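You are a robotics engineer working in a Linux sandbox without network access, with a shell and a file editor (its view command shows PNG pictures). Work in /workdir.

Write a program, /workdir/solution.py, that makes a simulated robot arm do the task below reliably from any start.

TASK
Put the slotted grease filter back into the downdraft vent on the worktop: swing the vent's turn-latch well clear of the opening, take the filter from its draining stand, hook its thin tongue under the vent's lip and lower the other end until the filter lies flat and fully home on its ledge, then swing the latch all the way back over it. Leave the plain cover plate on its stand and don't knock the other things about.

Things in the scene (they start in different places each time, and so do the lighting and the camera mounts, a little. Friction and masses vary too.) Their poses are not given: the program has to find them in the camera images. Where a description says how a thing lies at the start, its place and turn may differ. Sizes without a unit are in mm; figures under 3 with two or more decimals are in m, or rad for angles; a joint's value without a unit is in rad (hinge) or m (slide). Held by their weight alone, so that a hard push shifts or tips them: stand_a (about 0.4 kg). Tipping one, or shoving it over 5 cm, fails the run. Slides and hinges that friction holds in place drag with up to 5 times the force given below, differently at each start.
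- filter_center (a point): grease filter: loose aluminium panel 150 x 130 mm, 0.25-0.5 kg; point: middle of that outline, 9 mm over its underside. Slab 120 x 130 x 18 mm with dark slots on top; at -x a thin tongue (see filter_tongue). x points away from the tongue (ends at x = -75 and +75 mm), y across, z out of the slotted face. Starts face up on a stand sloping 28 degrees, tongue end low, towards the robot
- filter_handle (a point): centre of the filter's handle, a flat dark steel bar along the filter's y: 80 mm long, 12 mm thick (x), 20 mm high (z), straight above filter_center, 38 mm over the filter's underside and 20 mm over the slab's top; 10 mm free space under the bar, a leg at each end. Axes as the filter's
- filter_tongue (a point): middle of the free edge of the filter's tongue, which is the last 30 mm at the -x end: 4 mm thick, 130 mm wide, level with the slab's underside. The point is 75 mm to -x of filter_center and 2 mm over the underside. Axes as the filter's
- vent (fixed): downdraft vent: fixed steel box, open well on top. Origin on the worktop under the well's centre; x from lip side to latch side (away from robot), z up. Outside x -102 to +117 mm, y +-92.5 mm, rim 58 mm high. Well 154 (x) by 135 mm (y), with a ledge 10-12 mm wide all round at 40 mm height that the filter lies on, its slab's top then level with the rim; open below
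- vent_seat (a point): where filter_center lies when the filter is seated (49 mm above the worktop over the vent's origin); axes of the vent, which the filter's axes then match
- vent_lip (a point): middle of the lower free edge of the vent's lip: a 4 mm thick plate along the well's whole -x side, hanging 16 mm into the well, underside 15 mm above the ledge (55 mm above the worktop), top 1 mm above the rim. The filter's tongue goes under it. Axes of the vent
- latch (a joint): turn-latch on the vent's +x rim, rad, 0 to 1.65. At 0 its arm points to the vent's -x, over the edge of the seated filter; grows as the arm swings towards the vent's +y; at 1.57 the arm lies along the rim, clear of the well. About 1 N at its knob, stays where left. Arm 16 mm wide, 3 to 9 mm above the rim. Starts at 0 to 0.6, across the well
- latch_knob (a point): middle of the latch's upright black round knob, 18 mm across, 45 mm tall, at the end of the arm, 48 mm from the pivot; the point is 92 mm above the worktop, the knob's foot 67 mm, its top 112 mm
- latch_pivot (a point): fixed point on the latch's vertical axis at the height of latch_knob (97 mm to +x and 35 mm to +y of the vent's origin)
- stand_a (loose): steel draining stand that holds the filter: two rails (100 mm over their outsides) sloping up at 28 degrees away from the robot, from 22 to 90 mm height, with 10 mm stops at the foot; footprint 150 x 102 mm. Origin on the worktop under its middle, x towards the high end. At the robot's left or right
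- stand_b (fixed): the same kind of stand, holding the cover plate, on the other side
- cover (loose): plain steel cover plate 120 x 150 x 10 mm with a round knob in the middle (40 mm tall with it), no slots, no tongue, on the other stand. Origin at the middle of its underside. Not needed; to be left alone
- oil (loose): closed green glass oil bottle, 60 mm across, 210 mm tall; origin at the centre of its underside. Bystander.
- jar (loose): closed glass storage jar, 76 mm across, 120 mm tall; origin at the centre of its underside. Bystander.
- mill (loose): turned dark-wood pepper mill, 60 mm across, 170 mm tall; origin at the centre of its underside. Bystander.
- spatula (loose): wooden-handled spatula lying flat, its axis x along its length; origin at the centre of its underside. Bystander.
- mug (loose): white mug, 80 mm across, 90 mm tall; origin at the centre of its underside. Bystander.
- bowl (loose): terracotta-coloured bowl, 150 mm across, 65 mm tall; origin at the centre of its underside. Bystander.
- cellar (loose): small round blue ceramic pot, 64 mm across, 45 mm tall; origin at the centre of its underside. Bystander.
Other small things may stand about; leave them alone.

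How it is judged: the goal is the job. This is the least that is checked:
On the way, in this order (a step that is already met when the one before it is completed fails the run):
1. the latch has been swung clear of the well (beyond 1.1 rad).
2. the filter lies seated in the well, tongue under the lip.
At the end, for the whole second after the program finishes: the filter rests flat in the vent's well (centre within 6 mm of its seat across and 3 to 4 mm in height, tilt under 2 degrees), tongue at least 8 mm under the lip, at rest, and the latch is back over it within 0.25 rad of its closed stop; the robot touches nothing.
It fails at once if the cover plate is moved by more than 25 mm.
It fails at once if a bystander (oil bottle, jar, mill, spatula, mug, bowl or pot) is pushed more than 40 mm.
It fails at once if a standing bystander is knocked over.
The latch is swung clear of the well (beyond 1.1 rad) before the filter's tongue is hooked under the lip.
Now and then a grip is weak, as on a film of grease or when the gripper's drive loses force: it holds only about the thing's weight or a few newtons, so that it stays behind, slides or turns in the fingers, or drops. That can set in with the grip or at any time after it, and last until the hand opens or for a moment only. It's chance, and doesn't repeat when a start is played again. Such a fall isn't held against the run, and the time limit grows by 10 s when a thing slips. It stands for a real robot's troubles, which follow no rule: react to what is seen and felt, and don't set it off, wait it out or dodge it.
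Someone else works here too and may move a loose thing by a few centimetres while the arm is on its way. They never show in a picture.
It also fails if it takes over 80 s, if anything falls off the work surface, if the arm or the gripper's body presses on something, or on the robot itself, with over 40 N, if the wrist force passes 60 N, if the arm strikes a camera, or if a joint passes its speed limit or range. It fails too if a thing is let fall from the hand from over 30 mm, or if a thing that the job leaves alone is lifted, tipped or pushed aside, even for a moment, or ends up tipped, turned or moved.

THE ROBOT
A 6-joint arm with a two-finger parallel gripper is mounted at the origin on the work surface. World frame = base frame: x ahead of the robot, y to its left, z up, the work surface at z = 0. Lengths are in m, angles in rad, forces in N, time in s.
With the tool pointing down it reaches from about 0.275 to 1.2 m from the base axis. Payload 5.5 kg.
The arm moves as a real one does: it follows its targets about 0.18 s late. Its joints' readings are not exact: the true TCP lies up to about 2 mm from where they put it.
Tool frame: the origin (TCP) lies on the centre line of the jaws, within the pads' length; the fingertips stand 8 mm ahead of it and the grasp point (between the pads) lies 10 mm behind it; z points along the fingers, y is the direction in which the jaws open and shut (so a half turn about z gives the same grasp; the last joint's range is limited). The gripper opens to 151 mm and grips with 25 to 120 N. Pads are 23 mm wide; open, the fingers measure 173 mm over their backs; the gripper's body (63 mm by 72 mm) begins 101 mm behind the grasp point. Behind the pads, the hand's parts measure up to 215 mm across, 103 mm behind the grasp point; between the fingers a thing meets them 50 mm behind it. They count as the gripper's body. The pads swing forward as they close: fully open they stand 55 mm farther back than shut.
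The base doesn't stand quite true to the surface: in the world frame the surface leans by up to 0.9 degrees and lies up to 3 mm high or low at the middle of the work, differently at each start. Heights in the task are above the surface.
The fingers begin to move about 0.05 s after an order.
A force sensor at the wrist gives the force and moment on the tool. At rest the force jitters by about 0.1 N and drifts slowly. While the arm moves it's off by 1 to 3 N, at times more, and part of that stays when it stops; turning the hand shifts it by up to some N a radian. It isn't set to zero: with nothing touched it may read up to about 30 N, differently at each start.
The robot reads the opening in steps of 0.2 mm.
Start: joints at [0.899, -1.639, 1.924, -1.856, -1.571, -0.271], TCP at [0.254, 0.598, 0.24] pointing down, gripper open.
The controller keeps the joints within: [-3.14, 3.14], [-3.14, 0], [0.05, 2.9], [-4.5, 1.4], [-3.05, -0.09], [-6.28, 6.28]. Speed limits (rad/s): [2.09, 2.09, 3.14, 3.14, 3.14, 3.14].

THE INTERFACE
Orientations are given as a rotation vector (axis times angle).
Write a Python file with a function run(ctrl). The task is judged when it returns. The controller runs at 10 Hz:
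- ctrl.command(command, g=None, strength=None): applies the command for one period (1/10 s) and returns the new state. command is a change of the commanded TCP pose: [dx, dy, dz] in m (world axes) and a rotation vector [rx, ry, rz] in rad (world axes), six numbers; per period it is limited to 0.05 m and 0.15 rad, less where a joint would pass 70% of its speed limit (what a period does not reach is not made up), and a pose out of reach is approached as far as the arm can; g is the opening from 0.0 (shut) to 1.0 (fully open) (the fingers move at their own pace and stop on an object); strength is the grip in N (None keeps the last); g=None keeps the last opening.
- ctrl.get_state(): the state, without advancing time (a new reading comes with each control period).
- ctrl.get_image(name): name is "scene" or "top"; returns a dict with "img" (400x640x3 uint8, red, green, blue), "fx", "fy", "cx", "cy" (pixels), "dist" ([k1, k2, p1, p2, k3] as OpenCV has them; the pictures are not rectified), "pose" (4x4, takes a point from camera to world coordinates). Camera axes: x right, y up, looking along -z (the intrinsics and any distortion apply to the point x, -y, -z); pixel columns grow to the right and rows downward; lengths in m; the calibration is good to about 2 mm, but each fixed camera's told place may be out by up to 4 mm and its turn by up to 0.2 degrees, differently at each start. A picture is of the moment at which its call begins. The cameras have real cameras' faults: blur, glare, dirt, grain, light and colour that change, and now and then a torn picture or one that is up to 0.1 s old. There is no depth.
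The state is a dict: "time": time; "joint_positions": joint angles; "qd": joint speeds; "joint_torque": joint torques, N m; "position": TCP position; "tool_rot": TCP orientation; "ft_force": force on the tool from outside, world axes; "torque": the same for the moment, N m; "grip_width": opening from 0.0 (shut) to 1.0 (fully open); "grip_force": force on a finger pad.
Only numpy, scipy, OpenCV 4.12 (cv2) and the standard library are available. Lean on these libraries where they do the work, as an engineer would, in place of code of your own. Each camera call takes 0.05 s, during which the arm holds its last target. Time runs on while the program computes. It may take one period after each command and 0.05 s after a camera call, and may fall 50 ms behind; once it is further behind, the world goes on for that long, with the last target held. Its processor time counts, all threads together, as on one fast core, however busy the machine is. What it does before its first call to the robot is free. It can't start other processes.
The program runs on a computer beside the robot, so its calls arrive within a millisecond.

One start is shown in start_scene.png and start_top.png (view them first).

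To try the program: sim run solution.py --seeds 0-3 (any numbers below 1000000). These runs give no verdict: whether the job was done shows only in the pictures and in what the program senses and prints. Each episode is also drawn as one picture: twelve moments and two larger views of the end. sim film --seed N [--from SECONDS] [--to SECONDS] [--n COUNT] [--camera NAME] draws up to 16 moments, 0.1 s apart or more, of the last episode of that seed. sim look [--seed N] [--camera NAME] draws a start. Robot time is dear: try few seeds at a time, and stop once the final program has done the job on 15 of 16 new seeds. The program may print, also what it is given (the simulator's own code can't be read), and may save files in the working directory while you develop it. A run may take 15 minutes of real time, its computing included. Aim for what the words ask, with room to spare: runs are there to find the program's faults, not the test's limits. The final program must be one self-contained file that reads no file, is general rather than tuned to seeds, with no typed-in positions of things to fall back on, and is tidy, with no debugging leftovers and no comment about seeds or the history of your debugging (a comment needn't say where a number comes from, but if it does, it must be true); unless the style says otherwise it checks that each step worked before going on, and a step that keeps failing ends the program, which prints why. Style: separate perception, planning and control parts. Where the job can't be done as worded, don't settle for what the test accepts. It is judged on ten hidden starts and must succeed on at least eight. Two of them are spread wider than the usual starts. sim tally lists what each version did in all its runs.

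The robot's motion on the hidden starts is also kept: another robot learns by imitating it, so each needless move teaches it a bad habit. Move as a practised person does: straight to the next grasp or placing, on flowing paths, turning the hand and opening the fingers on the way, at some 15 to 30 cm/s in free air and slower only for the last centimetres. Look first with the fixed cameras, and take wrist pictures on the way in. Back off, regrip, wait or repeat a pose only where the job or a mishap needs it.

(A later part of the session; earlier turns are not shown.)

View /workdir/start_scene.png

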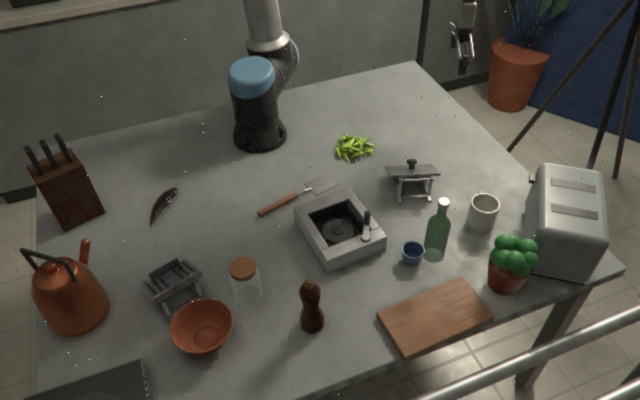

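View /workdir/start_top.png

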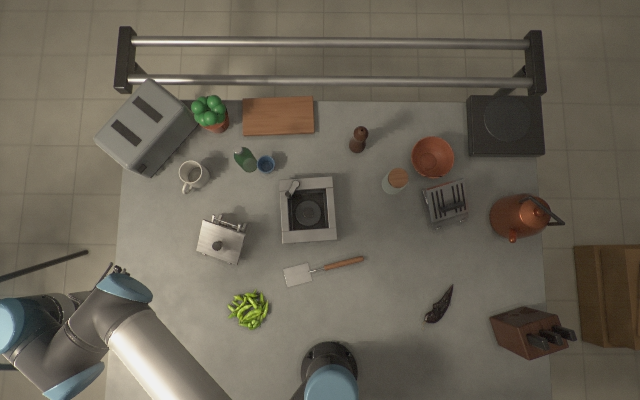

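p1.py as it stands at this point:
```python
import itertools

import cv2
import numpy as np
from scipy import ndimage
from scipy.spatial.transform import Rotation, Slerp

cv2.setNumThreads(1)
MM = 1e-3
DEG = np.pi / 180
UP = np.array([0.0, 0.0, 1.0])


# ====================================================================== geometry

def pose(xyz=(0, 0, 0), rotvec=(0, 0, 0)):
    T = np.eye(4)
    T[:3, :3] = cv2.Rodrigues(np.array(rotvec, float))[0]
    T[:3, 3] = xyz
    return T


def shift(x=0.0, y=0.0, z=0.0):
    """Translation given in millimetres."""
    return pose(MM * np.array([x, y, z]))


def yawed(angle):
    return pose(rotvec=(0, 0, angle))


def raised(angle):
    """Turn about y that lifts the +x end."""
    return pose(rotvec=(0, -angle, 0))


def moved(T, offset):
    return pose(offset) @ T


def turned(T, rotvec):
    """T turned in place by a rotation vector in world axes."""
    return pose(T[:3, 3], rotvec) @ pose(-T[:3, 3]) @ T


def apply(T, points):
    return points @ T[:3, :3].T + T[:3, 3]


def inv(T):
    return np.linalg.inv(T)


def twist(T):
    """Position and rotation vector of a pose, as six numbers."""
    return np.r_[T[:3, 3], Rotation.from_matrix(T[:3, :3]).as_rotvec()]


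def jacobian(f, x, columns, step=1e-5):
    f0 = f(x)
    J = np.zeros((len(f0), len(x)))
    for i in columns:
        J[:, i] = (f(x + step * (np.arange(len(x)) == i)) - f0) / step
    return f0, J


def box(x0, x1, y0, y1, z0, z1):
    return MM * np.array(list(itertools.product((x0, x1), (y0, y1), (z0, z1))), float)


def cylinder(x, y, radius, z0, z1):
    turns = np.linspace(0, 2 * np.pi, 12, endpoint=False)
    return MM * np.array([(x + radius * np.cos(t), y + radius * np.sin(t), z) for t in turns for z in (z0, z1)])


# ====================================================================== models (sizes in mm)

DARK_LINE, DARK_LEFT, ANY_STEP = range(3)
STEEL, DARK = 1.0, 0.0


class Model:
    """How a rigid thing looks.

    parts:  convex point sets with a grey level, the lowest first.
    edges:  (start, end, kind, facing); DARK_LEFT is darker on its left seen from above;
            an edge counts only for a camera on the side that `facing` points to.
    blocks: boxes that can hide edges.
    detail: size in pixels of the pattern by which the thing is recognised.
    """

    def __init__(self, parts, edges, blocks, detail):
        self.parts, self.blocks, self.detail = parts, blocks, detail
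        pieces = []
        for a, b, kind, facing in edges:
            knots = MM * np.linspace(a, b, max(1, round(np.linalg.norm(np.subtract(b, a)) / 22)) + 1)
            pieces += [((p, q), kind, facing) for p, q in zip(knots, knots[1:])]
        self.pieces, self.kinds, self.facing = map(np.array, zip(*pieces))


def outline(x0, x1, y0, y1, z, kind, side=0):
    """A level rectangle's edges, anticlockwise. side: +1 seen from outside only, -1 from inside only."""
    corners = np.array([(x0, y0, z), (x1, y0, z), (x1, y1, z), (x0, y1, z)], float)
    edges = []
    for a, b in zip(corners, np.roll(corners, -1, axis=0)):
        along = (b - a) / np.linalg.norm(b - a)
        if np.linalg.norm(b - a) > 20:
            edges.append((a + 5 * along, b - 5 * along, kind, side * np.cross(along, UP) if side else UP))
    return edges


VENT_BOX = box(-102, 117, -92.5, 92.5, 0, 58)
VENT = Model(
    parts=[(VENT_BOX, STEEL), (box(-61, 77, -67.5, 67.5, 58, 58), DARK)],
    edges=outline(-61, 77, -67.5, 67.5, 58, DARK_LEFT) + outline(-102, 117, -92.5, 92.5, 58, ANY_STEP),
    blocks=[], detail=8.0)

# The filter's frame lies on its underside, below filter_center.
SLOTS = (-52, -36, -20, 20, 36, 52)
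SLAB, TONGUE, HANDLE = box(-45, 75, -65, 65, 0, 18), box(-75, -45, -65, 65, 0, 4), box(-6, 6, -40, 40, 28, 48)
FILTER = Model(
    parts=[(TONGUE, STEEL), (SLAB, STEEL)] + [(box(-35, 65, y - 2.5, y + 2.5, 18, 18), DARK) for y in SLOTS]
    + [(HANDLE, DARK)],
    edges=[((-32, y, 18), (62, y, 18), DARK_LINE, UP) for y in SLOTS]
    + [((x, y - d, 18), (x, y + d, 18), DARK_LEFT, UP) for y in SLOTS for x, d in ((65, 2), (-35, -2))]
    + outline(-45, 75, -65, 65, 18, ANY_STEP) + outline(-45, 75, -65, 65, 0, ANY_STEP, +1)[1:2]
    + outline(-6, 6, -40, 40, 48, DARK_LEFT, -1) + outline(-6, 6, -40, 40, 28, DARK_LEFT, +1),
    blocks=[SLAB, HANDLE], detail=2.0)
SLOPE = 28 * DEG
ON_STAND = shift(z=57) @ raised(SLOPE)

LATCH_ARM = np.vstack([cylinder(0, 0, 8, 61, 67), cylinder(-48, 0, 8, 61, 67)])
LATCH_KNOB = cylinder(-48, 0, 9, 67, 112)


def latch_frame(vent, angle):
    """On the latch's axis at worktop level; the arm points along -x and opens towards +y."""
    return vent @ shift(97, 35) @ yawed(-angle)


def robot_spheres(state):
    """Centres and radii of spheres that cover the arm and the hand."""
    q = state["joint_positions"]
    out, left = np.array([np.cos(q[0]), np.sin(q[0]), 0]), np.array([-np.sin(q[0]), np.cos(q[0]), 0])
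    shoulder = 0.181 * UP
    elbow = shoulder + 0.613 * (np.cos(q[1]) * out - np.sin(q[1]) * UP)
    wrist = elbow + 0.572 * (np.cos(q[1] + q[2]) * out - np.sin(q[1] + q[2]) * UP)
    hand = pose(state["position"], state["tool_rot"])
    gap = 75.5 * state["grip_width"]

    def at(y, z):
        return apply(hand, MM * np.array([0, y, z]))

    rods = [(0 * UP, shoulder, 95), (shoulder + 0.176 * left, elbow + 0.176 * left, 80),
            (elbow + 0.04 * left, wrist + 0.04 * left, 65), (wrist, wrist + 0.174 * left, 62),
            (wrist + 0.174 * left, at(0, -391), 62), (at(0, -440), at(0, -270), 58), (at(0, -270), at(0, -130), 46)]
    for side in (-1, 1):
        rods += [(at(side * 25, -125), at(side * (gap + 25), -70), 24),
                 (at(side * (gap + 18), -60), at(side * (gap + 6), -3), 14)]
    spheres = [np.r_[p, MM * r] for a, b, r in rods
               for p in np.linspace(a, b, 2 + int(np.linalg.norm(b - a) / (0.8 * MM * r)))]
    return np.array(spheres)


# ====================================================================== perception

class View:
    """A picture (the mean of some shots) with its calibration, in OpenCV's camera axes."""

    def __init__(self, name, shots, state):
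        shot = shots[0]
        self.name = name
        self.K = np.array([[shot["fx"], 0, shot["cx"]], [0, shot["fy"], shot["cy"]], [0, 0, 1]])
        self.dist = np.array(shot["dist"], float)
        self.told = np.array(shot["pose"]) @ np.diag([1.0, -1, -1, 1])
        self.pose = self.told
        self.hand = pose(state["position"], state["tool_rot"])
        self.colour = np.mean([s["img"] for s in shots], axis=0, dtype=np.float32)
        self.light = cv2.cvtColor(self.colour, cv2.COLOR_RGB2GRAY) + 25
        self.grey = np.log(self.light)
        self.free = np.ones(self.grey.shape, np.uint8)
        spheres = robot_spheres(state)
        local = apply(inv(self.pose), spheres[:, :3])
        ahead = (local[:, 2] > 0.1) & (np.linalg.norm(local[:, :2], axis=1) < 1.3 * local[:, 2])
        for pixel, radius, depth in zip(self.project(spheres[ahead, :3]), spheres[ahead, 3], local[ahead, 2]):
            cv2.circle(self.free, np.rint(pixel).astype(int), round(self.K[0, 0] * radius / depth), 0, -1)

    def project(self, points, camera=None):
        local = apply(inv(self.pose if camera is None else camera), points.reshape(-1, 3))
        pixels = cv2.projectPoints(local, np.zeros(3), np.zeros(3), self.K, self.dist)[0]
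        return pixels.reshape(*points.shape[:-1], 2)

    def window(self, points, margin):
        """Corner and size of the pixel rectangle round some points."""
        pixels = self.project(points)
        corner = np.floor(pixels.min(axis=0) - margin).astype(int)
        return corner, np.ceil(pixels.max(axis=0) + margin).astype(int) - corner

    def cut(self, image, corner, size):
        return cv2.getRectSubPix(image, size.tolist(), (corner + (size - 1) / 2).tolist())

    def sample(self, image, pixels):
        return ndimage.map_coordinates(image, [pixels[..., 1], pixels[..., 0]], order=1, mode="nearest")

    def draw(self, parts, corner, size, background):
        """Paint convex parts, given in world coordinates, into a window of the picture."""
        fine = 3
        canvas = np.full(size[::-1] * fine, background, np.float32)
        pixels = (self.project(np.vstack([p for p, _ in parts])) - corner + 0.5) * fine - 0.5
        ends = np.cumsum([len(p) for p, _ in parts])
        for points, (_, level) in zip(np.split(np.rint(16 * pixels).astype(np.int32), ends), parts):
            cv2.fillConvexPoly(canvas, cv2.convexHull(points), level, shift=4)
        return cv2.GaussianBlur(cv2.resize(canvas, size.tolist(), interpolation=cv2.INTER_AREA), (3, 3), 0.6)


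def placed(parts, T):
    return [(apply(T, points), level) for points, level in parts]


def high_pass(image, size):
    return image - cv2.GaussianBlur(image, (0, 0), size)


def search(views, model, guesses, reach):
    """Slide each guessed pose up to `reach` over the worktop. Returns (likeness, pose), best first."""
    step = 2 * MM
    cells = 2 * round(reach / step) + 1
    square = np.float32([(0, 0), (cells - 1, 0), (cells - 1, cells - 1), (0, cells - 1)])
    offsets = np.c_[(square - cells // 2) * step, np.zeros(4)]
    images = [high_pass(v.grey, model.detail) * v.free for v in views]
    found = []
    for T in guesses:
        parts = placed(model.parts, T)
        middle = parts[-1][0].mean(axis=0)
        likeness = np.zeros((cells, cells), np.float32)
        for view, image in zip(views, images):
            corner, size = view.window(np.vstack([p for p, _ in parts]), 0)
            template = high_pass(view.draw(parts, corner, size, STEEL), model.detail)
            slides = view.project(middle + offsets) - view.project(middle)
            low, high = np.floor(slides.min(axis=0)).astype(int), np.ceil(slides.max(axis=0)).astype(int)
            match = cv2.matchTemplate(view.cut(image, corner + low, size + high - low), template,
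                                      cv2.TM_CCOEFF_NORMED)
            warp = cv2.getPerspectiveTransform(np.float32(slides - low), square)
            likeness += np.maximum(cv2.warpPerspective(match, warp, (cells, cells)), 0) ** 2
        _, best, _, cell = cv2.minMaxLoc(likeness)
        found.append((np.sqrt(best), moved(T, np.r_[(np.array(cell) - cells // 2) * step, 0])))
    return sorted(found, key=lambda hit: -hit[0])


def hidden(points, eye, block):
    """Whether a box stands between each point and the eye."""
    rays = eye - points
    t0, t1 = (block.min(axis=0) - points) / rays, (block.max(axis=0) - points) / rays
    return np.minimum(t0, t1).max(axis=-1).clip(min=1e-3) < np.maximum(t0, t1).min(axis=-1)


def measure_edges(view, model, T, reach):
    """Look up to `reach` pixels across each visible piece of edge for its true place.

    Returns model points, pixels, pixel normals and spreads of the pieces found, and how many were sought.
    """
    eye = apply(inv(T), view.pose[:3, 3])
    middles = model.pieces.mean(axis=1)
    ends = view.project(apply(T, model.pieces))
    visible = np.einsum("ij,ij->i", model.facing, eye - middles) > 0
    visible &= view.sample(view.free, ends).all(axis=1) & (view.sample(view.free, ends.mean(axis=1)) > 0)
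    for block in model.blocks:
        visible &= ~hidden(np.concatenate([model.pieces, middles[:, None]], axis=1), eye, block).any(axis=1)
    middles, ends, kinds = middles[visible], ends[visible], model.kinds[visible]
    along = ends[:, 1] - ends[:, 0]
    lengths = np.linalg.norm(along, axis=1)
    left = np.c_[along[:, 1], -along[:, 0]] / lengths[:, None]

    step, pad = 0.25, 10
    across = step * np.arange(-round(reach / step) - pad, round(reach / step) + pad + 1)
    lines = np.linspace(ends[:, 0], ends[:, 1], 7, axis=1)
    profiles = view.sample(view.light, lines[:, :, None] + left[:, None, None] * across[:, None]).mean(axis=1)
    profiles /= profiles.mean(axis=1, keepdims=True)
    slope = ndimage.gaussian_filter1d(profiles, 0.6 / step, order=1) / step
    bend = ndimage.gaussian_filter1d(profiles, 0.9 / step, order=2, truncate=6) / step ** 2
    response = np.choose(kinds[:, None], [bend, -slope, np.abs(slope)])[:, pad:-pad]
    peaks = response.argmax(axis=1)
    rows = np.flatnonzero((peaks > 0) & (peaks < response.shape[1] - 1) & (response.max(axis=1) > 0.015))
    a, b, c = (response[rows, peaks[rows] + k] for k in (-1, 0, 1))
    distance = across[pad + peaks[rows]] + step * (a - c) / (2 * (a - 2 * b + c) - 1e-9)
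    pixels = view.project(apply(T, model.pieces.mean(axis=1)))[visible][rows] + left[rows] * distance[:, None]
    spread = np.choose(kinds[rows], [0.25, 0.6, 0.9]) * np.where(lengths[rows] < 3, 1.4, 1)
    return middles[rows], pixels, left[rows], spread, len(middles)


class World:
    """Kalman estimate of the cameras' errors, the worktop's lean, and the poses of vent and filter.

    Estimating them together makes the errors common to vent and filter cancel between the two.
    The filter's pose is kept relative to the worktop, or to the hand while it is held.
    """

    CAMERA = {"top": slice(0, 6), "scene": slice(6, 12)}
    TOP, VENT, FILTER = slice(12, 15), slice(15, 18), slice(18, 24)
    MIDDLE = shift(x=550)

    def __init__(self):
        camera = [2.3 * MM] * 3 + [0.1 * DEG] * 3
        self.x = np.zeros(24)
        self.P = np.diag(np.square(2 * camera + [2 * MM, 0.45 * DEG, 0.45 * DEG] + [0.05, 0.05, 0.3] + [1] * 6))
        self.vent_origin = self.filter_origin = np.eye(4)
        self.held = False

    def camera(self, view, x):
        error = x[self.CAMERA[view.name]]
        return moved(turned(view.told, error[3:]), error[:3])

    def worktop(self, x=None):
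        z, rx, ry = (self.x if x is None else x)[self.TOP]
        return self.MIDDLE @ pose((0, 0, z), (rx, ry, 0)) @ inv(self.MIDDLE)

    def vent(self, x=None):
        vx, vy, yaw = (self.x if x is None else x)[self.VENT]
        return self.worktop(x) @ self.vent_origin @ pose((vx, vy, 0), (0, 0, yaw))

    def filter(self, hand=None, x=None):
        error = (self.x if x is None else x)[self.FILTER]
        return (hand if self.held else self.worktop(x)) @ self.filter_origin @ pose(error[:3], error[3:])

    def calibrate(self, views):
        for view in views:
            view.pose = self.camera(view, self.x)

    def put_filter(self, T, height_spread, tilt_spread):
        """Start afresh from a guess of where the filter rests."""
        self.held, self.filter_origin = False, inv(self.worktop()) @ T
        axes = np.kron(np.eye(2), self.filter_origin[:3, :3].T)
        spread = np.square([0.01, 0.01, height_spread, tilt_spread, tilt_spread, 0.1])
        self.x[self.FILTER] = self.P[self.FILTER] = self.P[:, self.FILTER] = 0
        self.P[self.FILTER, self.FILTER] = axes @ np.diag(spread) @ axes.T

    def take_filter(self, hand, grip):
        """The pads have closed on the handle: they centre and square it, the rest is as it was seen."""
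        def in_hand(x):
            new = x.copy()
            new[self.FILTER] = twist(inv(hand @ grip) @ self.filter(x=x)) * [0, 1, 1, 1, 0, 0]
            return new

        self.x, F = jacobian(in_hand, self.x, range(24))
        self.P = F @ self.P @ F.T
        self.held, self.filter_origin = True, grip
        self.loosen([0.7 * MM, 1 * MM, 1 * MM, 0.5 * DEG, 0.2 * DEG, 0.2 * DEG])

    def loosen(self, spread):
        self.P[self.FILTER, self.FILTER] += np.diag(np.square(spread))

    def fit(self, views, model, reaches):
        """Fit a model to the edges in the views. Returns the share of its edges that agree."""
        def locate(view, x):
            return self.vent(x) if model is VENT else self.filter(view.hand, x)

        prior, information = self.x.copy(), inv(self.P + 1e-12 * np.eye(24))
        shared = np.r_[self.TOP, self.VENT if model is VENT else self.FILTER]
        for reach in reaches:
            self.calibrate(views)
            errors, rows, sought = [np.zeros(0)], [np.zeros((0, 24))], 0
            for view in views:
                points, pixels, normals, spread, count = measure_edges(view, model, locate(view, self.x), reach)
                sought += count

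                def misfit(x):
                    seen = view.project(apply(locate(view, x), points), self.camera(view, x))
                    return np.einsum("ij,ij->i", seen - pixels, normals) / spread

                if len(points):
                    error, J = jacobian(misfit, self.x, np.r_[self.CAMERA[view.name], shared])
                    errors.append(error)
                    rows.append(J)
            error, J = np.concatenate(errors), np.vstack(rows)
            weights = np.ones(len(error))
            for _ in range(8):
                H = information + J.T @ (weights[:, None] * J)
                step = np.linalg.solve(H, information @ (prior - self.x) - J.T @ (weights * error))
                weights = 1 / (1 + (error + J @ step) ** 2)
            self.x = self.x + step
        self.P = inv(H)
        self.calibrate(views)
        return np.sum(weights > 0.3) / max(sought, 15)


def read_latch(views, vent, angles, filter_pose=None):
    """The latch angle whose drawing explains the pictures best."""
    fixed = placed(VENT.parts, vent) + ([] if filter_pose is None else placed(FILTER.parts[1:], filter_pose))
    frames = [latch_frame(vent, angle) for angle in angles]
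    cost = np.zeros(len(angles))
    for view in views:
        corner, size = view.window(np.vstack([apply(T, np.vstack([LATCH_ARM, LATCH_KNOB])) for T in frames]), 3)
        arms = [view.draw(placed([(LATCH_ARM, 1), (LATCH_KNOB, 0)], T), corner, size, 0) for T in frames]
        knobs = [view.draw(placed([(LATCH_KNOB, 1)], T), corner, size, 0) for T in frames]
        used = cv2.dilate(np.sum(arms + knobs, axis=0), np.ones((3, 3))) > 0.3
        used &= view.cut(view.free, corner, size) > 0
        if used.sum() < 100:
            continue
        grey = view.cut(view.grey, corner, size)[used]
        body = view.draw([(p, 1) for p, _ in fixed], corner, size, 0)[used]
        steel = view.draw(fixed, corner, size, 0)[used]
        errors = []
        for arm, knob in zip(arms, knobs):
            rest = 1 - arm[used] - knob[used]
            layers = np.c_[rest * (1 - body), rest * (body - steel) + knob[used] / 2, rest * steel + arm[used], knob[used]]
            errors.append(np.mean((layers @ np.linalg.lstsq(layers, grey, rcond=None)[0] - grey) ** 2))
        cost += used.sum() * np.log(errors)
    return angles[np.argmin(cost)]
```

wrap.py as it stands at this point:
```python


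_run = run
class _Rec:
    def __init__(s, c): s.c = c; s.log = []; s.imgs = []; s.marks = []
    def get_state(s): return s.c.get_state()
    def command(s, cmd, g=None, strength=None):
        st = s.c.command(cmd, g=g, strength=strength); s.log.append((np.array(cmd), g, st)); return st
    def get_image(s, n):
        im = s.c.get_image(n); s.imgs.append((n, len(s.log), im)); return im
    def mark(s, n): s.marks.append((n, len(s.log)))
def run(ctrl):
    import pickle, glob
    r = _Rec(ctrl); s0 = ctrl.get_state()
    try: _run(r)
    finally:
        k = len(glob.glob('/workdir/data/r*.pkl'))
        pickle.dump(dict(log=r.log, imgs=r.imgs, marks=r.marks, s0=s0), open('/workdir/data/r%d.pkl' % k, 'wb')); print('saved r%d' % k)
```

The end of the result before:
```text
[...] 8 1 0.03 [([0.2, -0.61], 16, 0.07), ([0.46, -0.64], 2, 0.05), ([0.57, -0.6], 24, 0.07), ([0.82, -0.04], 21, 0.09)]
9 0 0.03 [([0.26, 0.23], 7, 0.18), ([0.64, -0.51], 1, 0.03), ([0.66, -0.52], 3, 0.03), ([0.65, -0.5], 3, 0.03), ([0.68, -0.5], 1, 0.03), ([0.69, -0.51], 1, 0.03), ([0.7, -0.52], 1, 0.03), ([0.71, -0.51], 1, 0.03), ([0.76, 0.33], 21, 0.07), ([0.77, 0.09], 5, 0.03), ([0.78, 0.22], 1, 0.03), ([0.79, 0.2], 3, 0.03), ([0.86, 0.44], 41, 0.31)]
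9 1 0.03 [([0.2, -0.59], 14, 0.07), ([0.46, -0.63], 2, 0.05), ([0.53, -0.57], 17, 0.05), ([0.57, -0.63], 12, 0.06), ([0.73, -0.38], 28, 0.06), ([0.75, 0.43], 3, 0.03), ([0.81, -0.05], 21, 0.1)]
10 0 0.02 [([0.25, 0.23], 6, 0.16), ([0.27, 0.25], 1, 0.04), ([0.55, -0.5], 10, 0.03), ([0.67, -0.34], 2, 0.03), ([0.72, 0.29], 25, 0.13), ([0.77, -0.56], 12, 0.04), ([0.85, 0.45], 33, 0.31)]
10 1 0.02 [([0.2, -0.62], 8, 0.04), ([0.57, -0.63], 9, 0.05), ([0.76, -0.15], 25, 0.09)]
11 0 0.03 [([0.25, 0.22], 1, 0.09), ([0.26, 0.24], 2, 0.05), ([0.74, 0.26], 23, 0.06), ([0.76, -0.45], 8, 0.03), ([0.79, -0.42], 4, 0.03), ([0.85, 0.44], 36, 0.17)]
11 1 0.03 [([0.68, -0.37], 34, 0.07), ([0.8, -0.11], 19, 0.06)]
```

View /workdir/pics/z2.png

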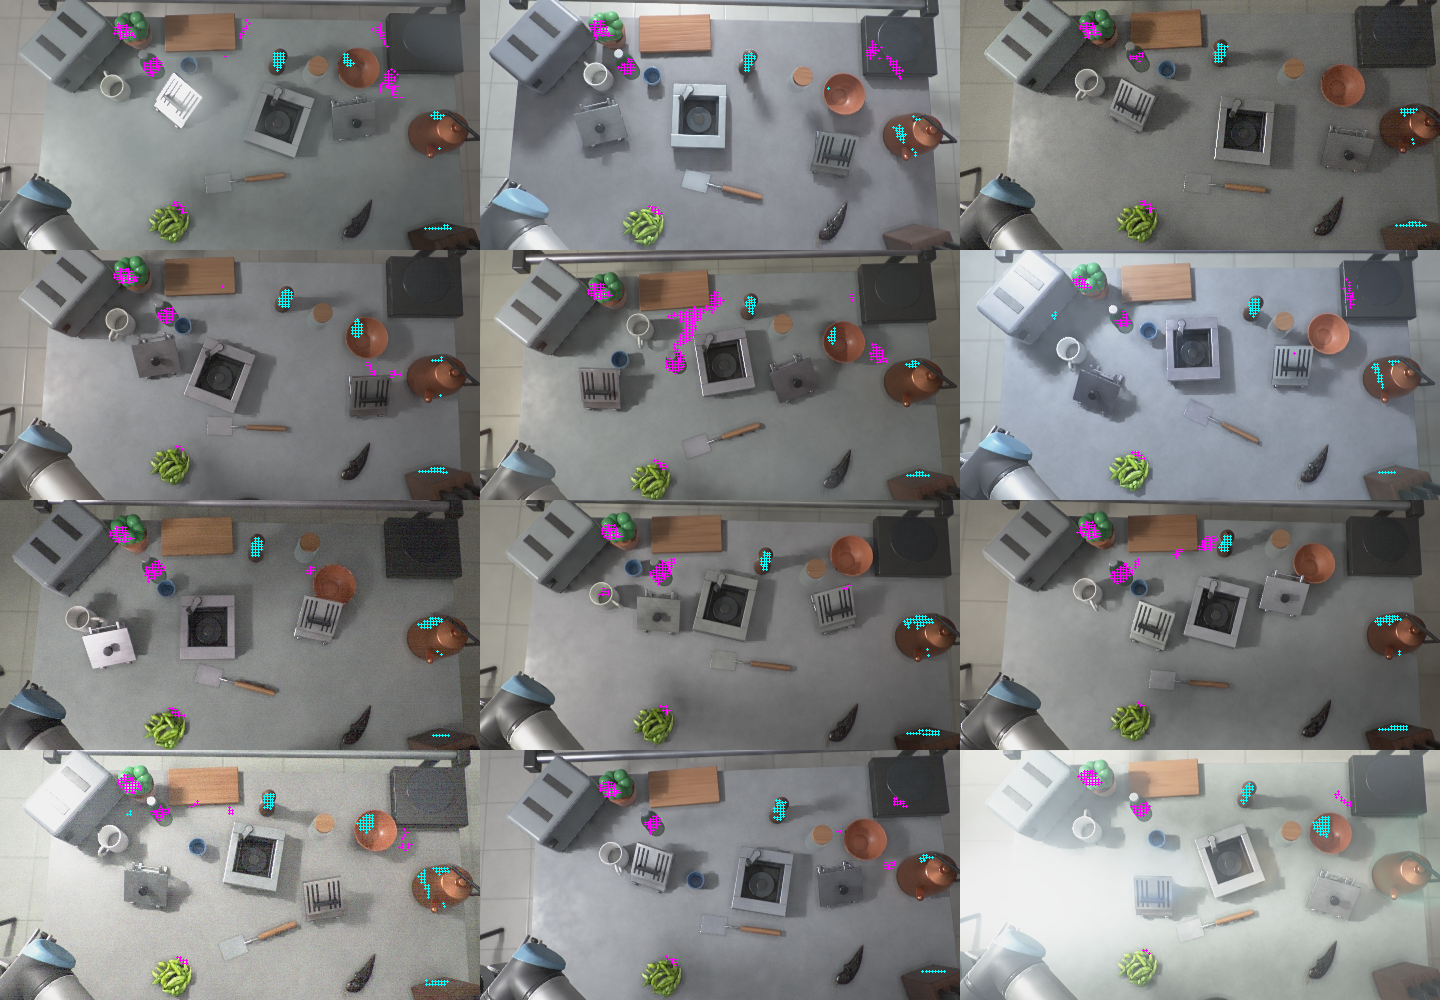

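```bash
cd /workdir; python3 - <<'E'
s=open('p1.py').read()
s=s.replace('import itertools\n','''"""Put the grease filter back into the downdraft vent and latch it.

Perception fits models of the vent, its latch and the filter to both fixed cameras. Planning turns
those poses into hand poses and routes. Control streams them to the arm and feels for the ledge, the
well's wall and the latch's stop. The job at the end checks each step and recovers from mishaps.
"""
import copy
import itertools
''',1).replace("import Rotation, Slerp","import Rotation")
s=s.replace('''UP = np.array([0.0, 0.0, 1.0])
''','''UP = np.array([0.0, 0.0, 1.0])


class Mishap(Exception):
    """A step went wrong; it may be tried again."""


class Dropped(Mishap):
    """The filter is no longer between the fingers."""


class Failure(Exception):
    """The job cannot go on."""
''',1)
s=s.replace('''LATCH_ARM =''','''TIP = shift(x=-75)
LEDGE, RIM, LIP_EDGE, WALL = 40, 58, -61, -77
SEAT = shift(z=LEDGE)

LATCH_ARM =''',1)
s=s.replace('''            layers = np.c_[rest * (1 - body), rest * (body - steel) + knob[used] / 2, rest * steel + arm[used], knob[used]]
''','''            layers = np.c_[rest * (1 - body), rest * (body - steel), rest * steel + arm[used], knob[used]]
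''')
s=s.replace('''    pixels = view.project(apply(T, model.pieces.mean(axis=1)))[visible][rows] + left[rows] * distance[:, None]
''','''    pixels = ends[rows].mean(axis=1) + left[rows] * distance[:, None]
''')
s=s.replace('''    def fit(self, views, model, reaches):
        """Fit a model to the edges in the views. Returns the share of its edges that agree."""
''','''    def fit(self, views, model, reaches=(2.5, 1.5, 1.5)):
        """Fit a model to the edges in the views. Returns whether most of its edges agree."""
''')
s=s.replace("        return np.sum(weights > 0.3) / max(sought, 15)","        self.agreement = np.sum(weights > 0.3) / max(sought, 15)\n        return self.agreement > 0.6")
s=s.replace('''        self.held = False

    def camera''','''        self.held = False
        self.agreement = 0.0

    def camera''')
s=s.replace('''def read_latch(views, vent, angles, filter_pose=None):
    """The latch angle whose drawing explains the pictures best."""
    fixed = placed(VENT.parts, vent) + ([] if filter_pose is None else placed(FILTER.parts[1:], filter_pose))
''','''def read_latch(world, views, seated=False):
    """The latch angle whose drawing explains the pictures best."""
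    world.calibrate(views)
    vent, angles = world.vent(), np.arange(0, 1.66, 0.05)
    fixed = placed(VENT.parts, vent) + (placed(FILTER.parts[1:], vent @ SEAT) if seated else [])
''')
s=s.replace('''    return angles[np.argmin(cost)]''','''    if not cost.any():
        raise Mishap("the latch is hidden from both cameras")
    return angles[np.argmin(cost)]''')
open('p1.py','w').write(s.rstrip()+"\n\n\n")
E
cat > p2.py <<'E'
def find_vent(world, views):
    guesses = [pose((0.6, y, 0)) @ yawed(yaw) for y in (-0.2, 0.2) for yaw in np.arange(-49, 50, 7) * DEG]
    likeness, world.vent_origin = search(views[:1], VENT, guesses, 0.28)[0]
    return likeness > 0.45 and world.fit(views, VENT, (5, 3, 1.5))


def find_filter_on_stand(world, views):
    guesses = [world.worktop() @ pose((0.55, y, 0)) @ yawed(yaw) @ ON_STAND
               for y in (-0.35, 0.35) for yaw in np.arange(-54, 55, 6) * DEG]
    rough = search(views[:1], FILTER, guesses, 0.3)[0][1]
    likeness, T = search(views, FILTER, [turned(rough, yaw * DEG * UP) for yaw in (-4, 0, 4)], 0.016)[0]
    world.put_filter(T, 1.5 * MM, 0.3 * DEG)
    return likeness > 0.4 and world.fit(views, FILTER)


def follow_resting_filter(world, views):
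    """A new estimate in which the filter may have been pushed some centimetres, or None."""
    world = copy.deepcopy(world)
    world.calibrate(views)
    guesses = [turned(world.filter(), yaw * DEG * UP) for yaw in range(-24, 25, 4)]
    likeness, T = search(views, FILTER, guesses, 0.07)[0]
    world.put_filter(T, 1.5 * MM, 0.3 * DEG)
    return world if likeness > 0.35 and world.fit(views, FILTER) else None


def follow_held_filter(world, views):
    """A new estimate of how the filter sits between the pads, allowing for a slip, or None."""
    def refit(slip):
        trial = copy.deepcopy(world)
        if slip is not None:
            trial.slip_filter(slip)
            trial.loosen([0.5 * MM, 4 * MM, 3 * MM, 3 * DEG, 1 * DEG, 0.3 * DEG])
        return trial if trial.fit(views, FILTER) else None

    world.calibrate(views)
    steady = refit(None)
    if steady and steady.agreement > 0.75:
        return steady
    seen = world.filter(views[-1].hand)
    slips = [shift(y=y, z=38) @ pose(rotvec=(roll * DEG, 0, 0)) @ shift(z=z - 38)
             for y in (-8, 0, 8) for z in range(-20, 9, 4) for roll in range(-24, 25, 6)]
    slipped = refit(inv(seen) @ search(views, FILTER, [seen @ slip for slip in slips], 2 * MM)[0][1])
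    return max(filter(None, (steady, slipped)), key=lambda trial: trial.agreement, default=None)


def find_fallen_filter(world, views, near):
    """A new estimate with the filter lying face up at any slant near a point, or None."""
    world.calibrate(views)
    eye = views[0].pose[:3, 3]

    def best(guesses):
        return search(views, FILTER, guesses, 0.01)[0][1]

    place = world.worktop() @ pose((near[0], near[1], 0))
    guesses = [place @ yawed(yaw) @ lie for yaw in np.arange(0, 360, 8) * DEG for lie in (shift(z=20), ON_STAND)]
    trials = []
    for _, T in search(views[:1], FILTER, guesses, 0.2)[:3]:
        for fineness in (1, 0.5, 0.25):
            steps = fineness * np.arange(-4, 5)
            sight = (eye - T[:3, 3]) / (eye[2] - T[2, 3])
            T = best([moved(T, sight * 6 * MM * fineness * k) for k in range(-9, 10)])
            for axis, size in zip(np.eye(3)[[1, 0, 2]], (7, 7, 3)):
                T = best([T @ shift(15, 0, 18) @ pose(rotvec=axis * size * DEG * k) @ shift(-15, 0, -18)
                          for k in steps])
        trial = copy.deepcopy(world)
        trial.put_filter(T, 6 * MM, 4 * DEG)
        if trial.fit(views, FILTER, (2.5, 2, 1.5, 1.5)) and search(views, FILTER, [trial.filter()], 2 * MM)[0][0] > 0.45:
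            trials.append(trial)
    return max(trials, key=lambda trial: trial.agreement, default=None)


def lies_seated(world):
    offset = twist(inv(world.vent() @ SEAT) @ world.filter())
    return (np.all(np.abs(offset[:3]) < MM * np.array([6, 6, 4.5])) and np.linalg.norm(offset[3:5]) < 2.5 * DEG
            and abs(offset[5]) < 4 * DEG)


def seen_seated(world, views):
    world = copy.deepcopy(world)
    world.put_filter(world.vent() @ SEAT, 1.5 * MM, 2 * DEG)
    return world.fit(views, FILTER) and lies_seated(world)


def find_tall_things(views):
    """Places where both cameras see an upright column of bottle green or dark wood."""
    grid = np.stack(np.meshgrid(np.arange(0.3, 0.95, 0.01), np.arange(-0.55, 0.7, 0.01), (0.05, 0.09, 0.13)), axis=-1)
    tints = []
    for view in views:
        colour = cv2.GaussianBlur(view.colour, (0, 0), 2.0)
        ground = cv2.resize(cv2.medianBlur(colour[::4, ::4].astype(np.uint8), 25), colour.shape[1::-1])
        r, g, b = cv2.split(np.log((colour + 10) / (ground + 10.0)))
        pixels = view.project(grid)
        tints.append([view.sample(np.minimum(tint, -r / 3) * view.free, pixels)
                      for tint in (g - (r + b) / 2, (r - g) / 2)])
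    tints = np.array(tints)
    column = (tints.mean(axis=-1).min(axis=0) > 0.03) & (tints.min(axis=(0, -1)) > 0.005)
    return grid[column.any(axis=0), 0, :2]


# ====================================================================== planning

JAWS_ALONG_X = pose(rotvec=np.pi * np.array([1, 1, 0]) / np.sqrt(2))
JAWS_ALONG_Y = pose(rotvec=(np.pi, 0, 0))
LOW_CROSSING, HIGH_CROSSING = 0.135, 0.24     # over the jar and the knob; over the bottle
FINGERS_APART = 40 * MM
KNOB_PLAY = 14.5                              # mm from the middle of the jaws until a pad pushes the knob
LATCH_OPEN = 1.55
HOOK_TILT = 15 * DEG
HOVER, ENTRY_X = (-47, 0, 85), -49            # places of the tongue's tip in the vent's frame, mm


def nearer_turn(T, hand):
    """Of the two equal ways to hold the jaws, the one that needs less turning."""
    return T if T[:3, 1] @ hand[:3, 1] >= 0 else T @ yawed(np.pi)


def knob_pose(vent, angle, hand, lead=0.0, height=100):
    """The hand astride the knob, the jaws along its arc and `lead` mm ahead of it."""
    return nearer_turn(latch_frame(vent, angle) @ shift(-48, lead, height) @ JAWS_ALONG_Y, hand)


def grasp_pose(filter_pose, hand):
    return nearer_turn(filter_pose @ shift(z=33) @ JAWS_ALONG_X, hand)


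def tip_pose(world, tip, tilt):
    """The hand pose that puts the held filter's tip at a place in the vent, its far end raised."""
    return world.vent() @ shift(*tip) @ raised(tilt) @ inv(world.filter(np.eye(4)) @ TIP)


def tip_place(world, hand=None):
    """The tip's place in the vent's frame, in mm, and the filter's tilt."""
    T = inv(world.vent()) @ world.filter(hand) @ TIP
    return T[:3, 3] / MM, np.arcsin(T[2, 0])


def between(a, b, s):
    turn = Rotation.from_matrix(b[:3, :3] @ a[:3, :3].T).as_rotvec()
    return moved(turned(a, s * turn), s * (b[:3, 3] - a[:3, 3]))


def at_least(T, height):
    return moved(T, max(0.0, height - T[2, 3]) * UP)


def route(start, goal, tall, radius, overhang):
    """Waypoints up, across and down, higher only where the way passes tall things.

    radius and overhang say how far the hand and its load reach around and below the TCP.
    tall is None when the tall things' places are not known.
    """
    first, last = at_least(start, LOW_CROSSING + overhang), at_least(goal, LOW_CROSSING + overhang)
    shares = np.linspace(0, 1, 41)
    if tall is not None:
        way = np.linspace(start[:2, 3], goal[:2, 3], len(shares))
        shares = shares[(np.linalg.norm(way[:, None] - tall, axis=2) < radius).any(axis=1)]
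    over = [at_least(between(first, last, s), HIGH_CROSSING + overhang) for s in (*shares[:1], *shares[-1:])]
    return [first, *over, last, goal]


def turn_for_clear_view(state, eye, point):
    """The least turn of the raised arm about its base that lets a camera see around a point."""
    spheres = robot_spheres(state)
    depth = ((eye[2] - spheres[:, 2]) / (eye[2] - point[2]))[:, None]
    sight = eye[:2] + depth * (point[:2] - eye[:2])

    def room(angle):
        centres = apply(yawed(angle), spheres[:, :3])[:, :2]
        return min(0.15, np.min((np.linalg.norm(centres - sight, axis=1) - spheres[:, 3]) / depth[:, 0]))

    heading = np.arctan2(state["position"][1], state["position"][0])
    return max(sorted((a for a in np.arange(-12, 13) / 10 if abs(heading + a) < 1.3), key=abs), key=room)


# ====================================================================== control

FAST, BRISK, NEAR, FEELING = 0.28, 0.2, 0.09, 0.02    # m/s


class Arm:
    """Streams straight legs to the controller; a moving mean rounds their corners and speed steps."""

    PERIOD, TURN_RATE, SMOOTHING = 0.1, 1.2, 4
    STROKE = 151 * MM
    TORQUE_LEVER = 0.39     # the moment is read about a point this far behind the TCP
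    BUMP = 25.0

    def __init__(self, ctrl):
        self.ctrl = ctrl
        self.state = ctrl.get_state()
        self.sent = self.hand
        self.trail = [self.sent] * self.SMOOTHING
        self.opening, self.strength = None, None
        self.holding = False
        self.tare()

    @property
    def hand(self):
        return pose(self.state["position"], self.state["tool_rot"])

    @property
    def aim(self):
        return self.trail[-1]

    @property
    def width(self):
        return self.state["grip_width"] * self.STROKE

    @property
    def force(self):
        return self.state["ft_force"] - self.zero[0]

    def moment_about(self, point):
        lever = apply(self.hand, -self.TORQUE_LEVER * UP) - point
        return self.state["torque"] - self.zero[1] + np.cross(lever, self.force)

    def tare(self):
        self.zero = np.array([self.state["ft_force"], self.state["torque"]])

    def step(self, aim=None):
        self.trail = self.trail[1:] + [self.aim if aim is None else aim]
        trail = np.array(self.trail)
        move = trail[:, :3, 3].mean(axis=0) - self.sent[:3, 3]
        turn = Rotation.from_matrix(trail[:, :3, :3] @ self.sent[:3, :3].T).mean().as_rotvec()
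        self.sent = moved(turned(self.sent, turn), move)
        self.state = self.ctrl.command(np.r_[move, turn], g=self.opening, strength=self.strength)
        if self.holding and self.width < 2.5 * MM:
            self.holding = False
            raise Dropped("the filter slipped out of the fingers")

    def wait(self, periods):
        for _ in range(periods):
            self.step()

    def halt(self):
        """Drop what is left of the motion and stay where the hand is."""
        self.trail = [self.hand] * self.SMOOTHING

    def legs(self, waypoints, speed):
        """The aims, one per period, that lead through the waypoints."""
        aims, start = [], self.aim
        for goal in waypoints:
            move = twist(inv(start) @ goal)
            duration = max(np.linalg.norm(move[:3]) / speed, np.linalg.norm(move[3:]) / self.TURN_RATE)
            count = int(np.ceil(duration / self.PERIOD - 0.15))
            aims += [between(start, goal, (k + 1) / count) for k in range(count)]
            start = goal if count else start
        return aims + [waypoints[-1]] * (start is not waypoints[-1])

    def follow(self, aims):
        for aim in aims:
            self.step(aim)
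            if np.linalg.norm(self.force) > self.BUMP:
                self.halt()
                raise Mishap("the hand ran into something")

    def go(self, waypoints, speed):
        self.follow(self.legs(waypoints, speed))

    def follow_looking(self, aims):
        """Follow the aims and take one picture in each of the last two periods."""
        aims = aims + [aims[-1]] * (2 - len(aims))
        self.follow(aims[:-1])
        top = self.picture("top")
        self.follow(aims[-1:])
        return [top, self.picture("scene")]

    def feel(self, aims, direction, limit, yielding=None):
        """Follow the aims until something resists along a direction. Returns whether it did.

        Along the `yielding` axis the hand gives way to force meanwhile.
        """
        give = np.zeros(3)
        for aim in aims + aims[-1:] * self.SMOOTHING:
            self.step(moved(aim, give))
            if -self.force @ direction > limit or np.linalg.norm(self.force) > self.BUMP:
                self.halt()
                return True
            if yielding is not None:
                push = self.force @ yielding
                give += yielding * np.clip(0.05 * (push - np.clip(push, -1.5, 1.5)), -0.4, 0.4) * MM
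        return False

    def open(self):
        self.opening, self.holding = FINGERS_APART / self.STROKE, False

    def grip(self):
        """Close the fingers. Returns whether they stopped on something as thick as the handle."""
        self.opening, self.strength = 0.0, 90.0
        for _ in range(10):
            before = self.width
            self.step()
            if self.width < 14 * MM and (self.state["grip_force"] > 60 or before - self.width < 0.5 * MM):
                break
        self.holding = 3 * MM < self.width < 14 * MM
        return self.holding

    def picture(self, name, shots=1):
        return View(name, [self.ctrl.get_image(name) for _ in range(shots)], self.state)

    def look(self, shots=1):
        return [self.picture(name, shots) for name in ("top", "scene")]


# ====================================================================== the job

class Job:
    TRIES = 4

    def __init__(self, ctrl):
        self.arm = Arm(ctrl)
        self.world = self.tall = self.latch = None

    def run(self):
        self.retry(self.survey)
        self.retry(self.fit_filter, self.recover, tries=6)
        self.retry(self.close_latch, self.leave_latch)

    def retry(self, step, recover=None, tries=TRIES):
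        """Do a step; after a mishap recover and do it again."""
        for attempt in range(tries):
            try:
                if attempt and recover:
                    recover()
                return step()
            except Mishap as mishap:
                print(f"{self.arm.state['time']:.1f} s: {mishap}")
                reason = mishap
        raise Failure(f"{step.__name__} failed {tries} times, last because {reason}")

    def survey(self):
        self.world, views = World(), self.arm.look(shots=2)
        if not find_vent(self.world, views):
            raise Mishap("the vent was not found")
        if not find_filter_on_stand(self.world, views):
            raise Mishap("the filter was not found on a stand")
        self.latch = read_latch(self.world, views)
        self.tall = find_tall_things(views)

    def hand_route(self, goal):
        return route(self.arm.aim, goal, self.tall, 0.08, 0.008)

    # ------------------------------------------------------------------ latch

    def reach_knob(self):
        """Bring the parted fingers down on either side of the knob. Returns pictures from the way."""
        arm, vent = self.arm, self.world.vent()
        arm.open()
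        above = knob_pose(vent, self.latch, arm.aim, height=140)
        views = arm.follow_looking(arm.legs(self.hand_route(above), FAST))
        arm.go([knob_pose(vent, self.latch, above)], NEAR)
        arm.wait(1)
        return views

    def swing(self, end, step, start=None):
        """Aims that push the knob along its arc, the hand turning with the latch."""
        start = self.latch if start is None else start
        aims = [self.arm.aim]
        for angle in np.linspace(start, end, 2 + int(abs(end - start) / step)):
            aims.append(knob_pose(self.world.vent(), angle, aims[-1], np.copysign(KNOB_PLAY, end - start)))
        return aims[1:]

    def leave_knob(self, angle):
        self.arm.go([knob_pose(self.world.vent(), angle, self.arm.aim, height=135)], BRISK)

    def open_latch(self):
        self.reach_knob()
        self.arm.follow(self.swing(LATCH_OPEN, 0.11))
        self.arm.wait(3)
        self.latch = LATCH_OPEN
        self.leave_knob(LATCH_OPEN)

    def close_latch(self):
        arm, vent = self.arm, self.world.vent()
        if self.latch > 0.15:
            self.reach_knob()
            arm.follow(self.swing(0.15, 0.11))
            arm.wait(1)
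            arm.tare()
            arm.feel(self.swing(-0.12, 0.04, start=0.15), -vent[:3, 1], 3.0)
            self.leave_knob(0.0)
        self.leave_latch()
        if self.latch > 0.15:
            raise Mishap(f"the latch stopped {self.latch:.2f} rad short of closed")

    def leave_latch(self):
        arm = self.arm
        arm.trail[-1] = arm.aim
        for aim in arm.legs([at_least(arm.aim, 0.19)], BRISK):
            arm.step(aim)
        arm.wait(4)
        arm.tare()
        self.latch = read_latch(self.world, arm.look(), seated=True)

    # ------------------------------------------------------------------ filter

    def fit_filter(self):
        if not lies_seated(self.world):
            if self.latch < 1.3:
                self.open_latch()
            self.pick()
            self.carry()
            self.insert()

    def pick(self):
        """Come down on the handle, looking twice on the way in case the filter has been moved."""
        arm = self.arm
        arm.open()
        grasp = grasp_pose(self.world.filter(), arm.aim)
        views = arm.follow_looking(arm.legs(self.hand_route(grasp @ shift(z=-75)), FAST))
        if np.linalg.norm(tip_place(self.world)[0][:2]) > 150:
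            self.latch = read_latch(self.world, views)
            if self.latch < 1.3:
                raise Mishap("the latch is not clear of the well")
        for height in (42, 0):
            seen = follow_resting_filter(self.world, views)
            if seen is None:
                raise Mishap("the filter is not where it was")
            self.world, before, grasp = seen, grasp, grasp_pose(seen.filter(), grasp)
            if np.linalg.norm(grasp[:3, 3] - before[:3, 3]) > 5 * MM:
                arm.go([grasp @ shift(z=-max(height, 50))], BRISK)
                arm.wait(2)
            if height:
                views = arm.follow_looking(arm.legs([grasp @ shift(z=-height)], 0.14))
        arm.go([grasp], NEAR)
        arm.wait(3)
        if not arm.grip():
            raise Mishap("the fingers missed the handle")
        self.world.take_filter(arm.hand, inv(grasp) @ self.world.filter())

    def carry(self):
        arm, world = self.arm, self.world
        tip, _ = tip_place(world, arm.hand)
        if WALL - 8 < tip[0] < LIP_EDGE + 5 and abs(tip[1]) < 15 and tip[2] < RIM - 6:
            self.withdraw()
            return
        for aim in arm.legs([moved(arm.aim, 0.03 * UP)], 0.15):
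            arm.step(aim)
        hover = tip_pose(world, HOVER, HOOK_TILT)
        arm.go(route(arm.aim, hover, self.tall, 0.125, 0.062), 0.25)

    def insert(self):
        """Hook and lower the held filter, backing out and aiming again if it catches."""
        for _ in range(3):
            try:
                self.aim_at_well()
                self.lower(self.hook(self.enter()))
                return
            except Dropped:
                raise
            except Mishap as mishap:
                print(f"{self.arm.state['time']:.1f} s: {mishap}")
                self.withdraw()
        raise Failure("the filter does not go into the well")

    def aim_at_well(self):
        self.arm.wait(5)
        for _ in range(3):
            seen = follow_held_filter(self.world, self.arm.look())
            if seen:
                self.world = seen
                return
            self.arm.wait(1)
        print("the held filter is hard to see; going in by feel")

    def enter(self):
        """Lower the tip into the well until it touches the ledge. Returns its place."""
        arm, world = self.arm, self.world
        vent, y = world.vent(), 0.0
        arm.tare()
        for _ in range(4):
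            arm.go([tip_pose(world, (ENTRY_X, y, RIM + 8), HOOK_TILT)], 0.07)
            down = arm.legs([tip_pose(world, (ENTRY_X - 9, y, LEDGE - 10), HOOK_TILT)], 1.2 * FEELING)
            if not arm.feel(down, -UP, 3.0, yielding=vent[:3, 1]):
                raise Mishap("the tongue found no ledge")
            tip, _ = tip_place(world, arm.hand)
            if tip[2] < LEDGE + 8:
                return tip
            arm.step()
            side = arm.moment_about(apply(vent, MM * tip)) @ vent[:3, 0] / max(arm.force[2], 1.0)
            if abs(side) < 0.025 or tip[2] < RIM - 7:
                break
            y -= np.copysign(3.5, side)
        raise Mishap("the filter caught on the rim")

    def hook(self, tip):
        """Slide the tongue under the lip until it meets the wall. Returns the tip's place to pivot on."""
        arm, world = self.arm, self.world
        vent, (x, y, z) = world.vent(), tip
        z += 2.0
        arm.go([tip_pose(world, (x - 2, y, z), HOOK_TILT), tip_pose(world, (WALL + 13, y, z), HOOK_TILT)], 0.035)
        ahead = arm.legs([tip_pose(world, (WALL - 9, y, z), HOOK_TILT)], FEELING)
        met = arm.feel(ahead, -vent[:3, 0], 4.0, yielding=vent[:3, 1])
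        x, y, _ = tip_place(world, arm.hand)[0]
        if not met or x > WALL + 7:
            raise Mishap("the tongue did not slide home under the lip")
        return np.array([x + 2.5, y, z])

    def lower(self, tip):
        """Swing the far end down about the tip, feel that the filter lies on the ledge, and let go."""
        arm, world = self.arm, self.world
        vent = world.vent()
        tilts = np.r_[np.linspace(HOOK_TILT, 3 * DEG, 9), 2 * DEG, 1 * DEG, 0]
        aims = [tip_pose(world, tip, tilt) for tilt in tilts]
        aims += [tip_pose(world, tip - k * UP, 0) for k in range(1, 8)]
        met = arm.feel(aims, -UP, 6.0, yielding=vent[:3, 1])
        place, tilt = tip_place(world, arm.hand)
        if not met or tilt > 2.5 * DEG:
            raise Mishap("the filter's far end did not go down into the well")
        arm.open()
        arm.wait(2)
        world.put_filter(vent @ SEAT, 1.5 * MM, 0.3 * DEG)
        self.check_seat()

    def check_seat(self):
        pass

    def withdraw(self):
        """Raise the far end, draw the tongue out from under the lip and come up over the well."""
        arm, world = self.arm, self.world
        (x, y, z), _ = tip_place(world, arm.hand)
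        z = z + 1.5
        out = [tip_pose(world, (x, y, z), tilt) for tilt in np.linspace(tip_place(world, arm.hand)[1], HOOK_TILT, 4)]
        out += [tip_pose(world, (max(x, ENTRY_X), y, z + 1), HOOK_TILT)] * 2
        for aim in arm.legs(out, 0.04) + [out[-1]] * 2:
            arm.step(aim)
        arm.go([tip_pose(world, HOVER, HOOK_TILT)], NEAR)

    def recover(self):
        """Open the hand, get out of the cameras' way and find the filter again."""
        arm, world = self.arm, self.world
        near = world.filter(arm.hand)[:3, 3]
        arm.open()
        arm.wait(3)
        for aim in arm.legs([arm.aim @ shift(z=-45), at_least(arm.aim @ shift(z=-45), 0.15)], BRISK):
            arm.step(aim)
        arm.wait(4)
        arm.tare()
        views = arm.look(shots=2)
        seen = find_fallen_filter(world, views, near)
        if seen is None:
            raise Mishap("the filter was not found again")
        self.world = seen
        self.latch = read_latch(seen, views)


def run(ctrl):
    try:
        Job(ctrl).run()
    except Failure as failure:
        print(f"Stopped: {failure}")
E
python3 - <<'E'
s=open('/workdir/p1.py').read()
s=s.replace('''    def loosen(self''','''    def slip_filter(self, slip):
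        self.filter_origin = self.filter_origin @ slip

    def loosen(self''')
open('/workdir/p1.py','w').write(s)
E
cat > wrap.py <<'E'


_run = run
class _Rec:
    def __init__(s, c): s.c = c; s.log = []; s.imgs = []; s.marks = []
    def get_state(s): return s.c.get_state()
    def command(s, cmd, g=None, strength=None):
        st = s.c.command(cmd, g=g, strength=strength); s.log.append((np.array(cmd), g, st)); return st
    def get_image(s, n):
        im = s.c.get_image(n); s.imgs.append((n, len(s.log), im)); return im
_R = []; _out = []
def _fmt(v):
    if isinstance(v, World): return 'W%.2f' % v.agreement + str((v.filter(np.eye(4))[:3, 3] * 1e3).round(1))
    if isinstance(v, list): return ''
    if isinstance(v, np.ndarray): return str(v.round(1)) if v.size < 7 else 'n%d' % len(v)
    return '%.2f' % v if isinstance(v, float) else str(v)
def _spy(o, n):
    f = o[n] if isinstance(o, dict) else getattr(o, n)
    def g(*a, **k):
        r = _R[0]; r.marks.append((n, len(r.log)))
        v = f(*a, **k); _out.append('%s@%.1f%s' % (n[:14], r.log[-1][2]['time'] if r.log else 0, '' if v is None and not isinstance(o, dict) else '=' + _fmt(v))); return v
    if isinstance(o, dict): o[n] = g
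    else: setattr(o, n, g)
def run(ctrl):
    import pickle, glob
    np.set_printoptions(suppress=True)
    r = _Rec(ctrl); _R[:] = [r]; s0 = ctrl.get_state()
    for n in 'read_latch follow_resting_filter follow_held_filter find_fallen_filter seen_seated'.split(): _spy(globals(), n)
    for n in 'open_latch pick enter hook lower withdraw recover close_latch'.split(): _spy(Job, n)
    _spy(Arm, 'feel')
    try: _run(r)
    finally:
        k = len(glob.glob('/workdir/data/r*.pkl'))
        print(' | '.join(_out))
        pickle.dump(dict(log=r.log, imgs=r.imgs, marks=r.marks, s0=s0), open('/workdir/data/r%d.pkl' % k, 'wb')); print('saved r%d' % k)
E
cat p1.py p2.py wrap.py > dev.py; sim run dev.py --seeds 4; sim run dev.py --seeds 11
```

```text
seed 4: ran (25.01 s, 0.21 s of it while the program computed)
  peaks (forces smoothed over 0.04 s; joint_speed as a share of its limit): {'wrist_N': 23.52, 'joint_speed': 0.37}
  printed:
    read_latch@0.0=0.55 | open_latch@5.6 | read_latch@7.9=1.45 | follow_resting@7.9=W0.85[518.1 442.5  57.3] | follow_resting@8.3=W0.82[518.1 442.5  57.2] | pick@9.4 | follow_held_fi@13.2=W0.87[-1.3 -0.2 40.5] | feel@14.2=True | feel@16.0=True | enter@16.0=[-55.5  -3.5  39.6] | feel@17.2=True | hook@17.2=[-73.   -3.4  41.6] | feel@18.7=True | lower@18.9 | feel@22.7=True | read_latch@23.6=0.00 | close_latch@23.6
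    saved r1
seed 4 drawn, picture: /workdir/pics/film_25_4.png
1 run
seed 11: ran (22.08 s, 0.18 s of it while the program computed)
  peaks (forces smoothed over 0.04 s; joint_speed as a share of its limit): {'wrist_N': 30.63, 'joint_speed': 0.39}
  printed:
    read_latch@0.0=0.15 | open_latch@5.6 | read_latch@6.8=1.45 | follow_resting@6.8=W0.83[442.1 214.1  54.4] | follow_resting@7.2=W0.84[442.1 214.3  54. ] | pick@8.4 | follow_held_fi@11.0=W0.91[-2.3  0.3 37.6] | feel@12.9=True | enter@12.9=[-55.7   0.1  39.3] | feel@14.2=True | hook@14.2=[-75.    0.2  41.3] | feel@15.8=True | lower@16.0 | feel@19.8=True | read_latch@20.7=0.00 | close_latch@20.7
    saved r2
seed 11 drawn, picture: /workdir/pics/film_26_11.png
1 run
```

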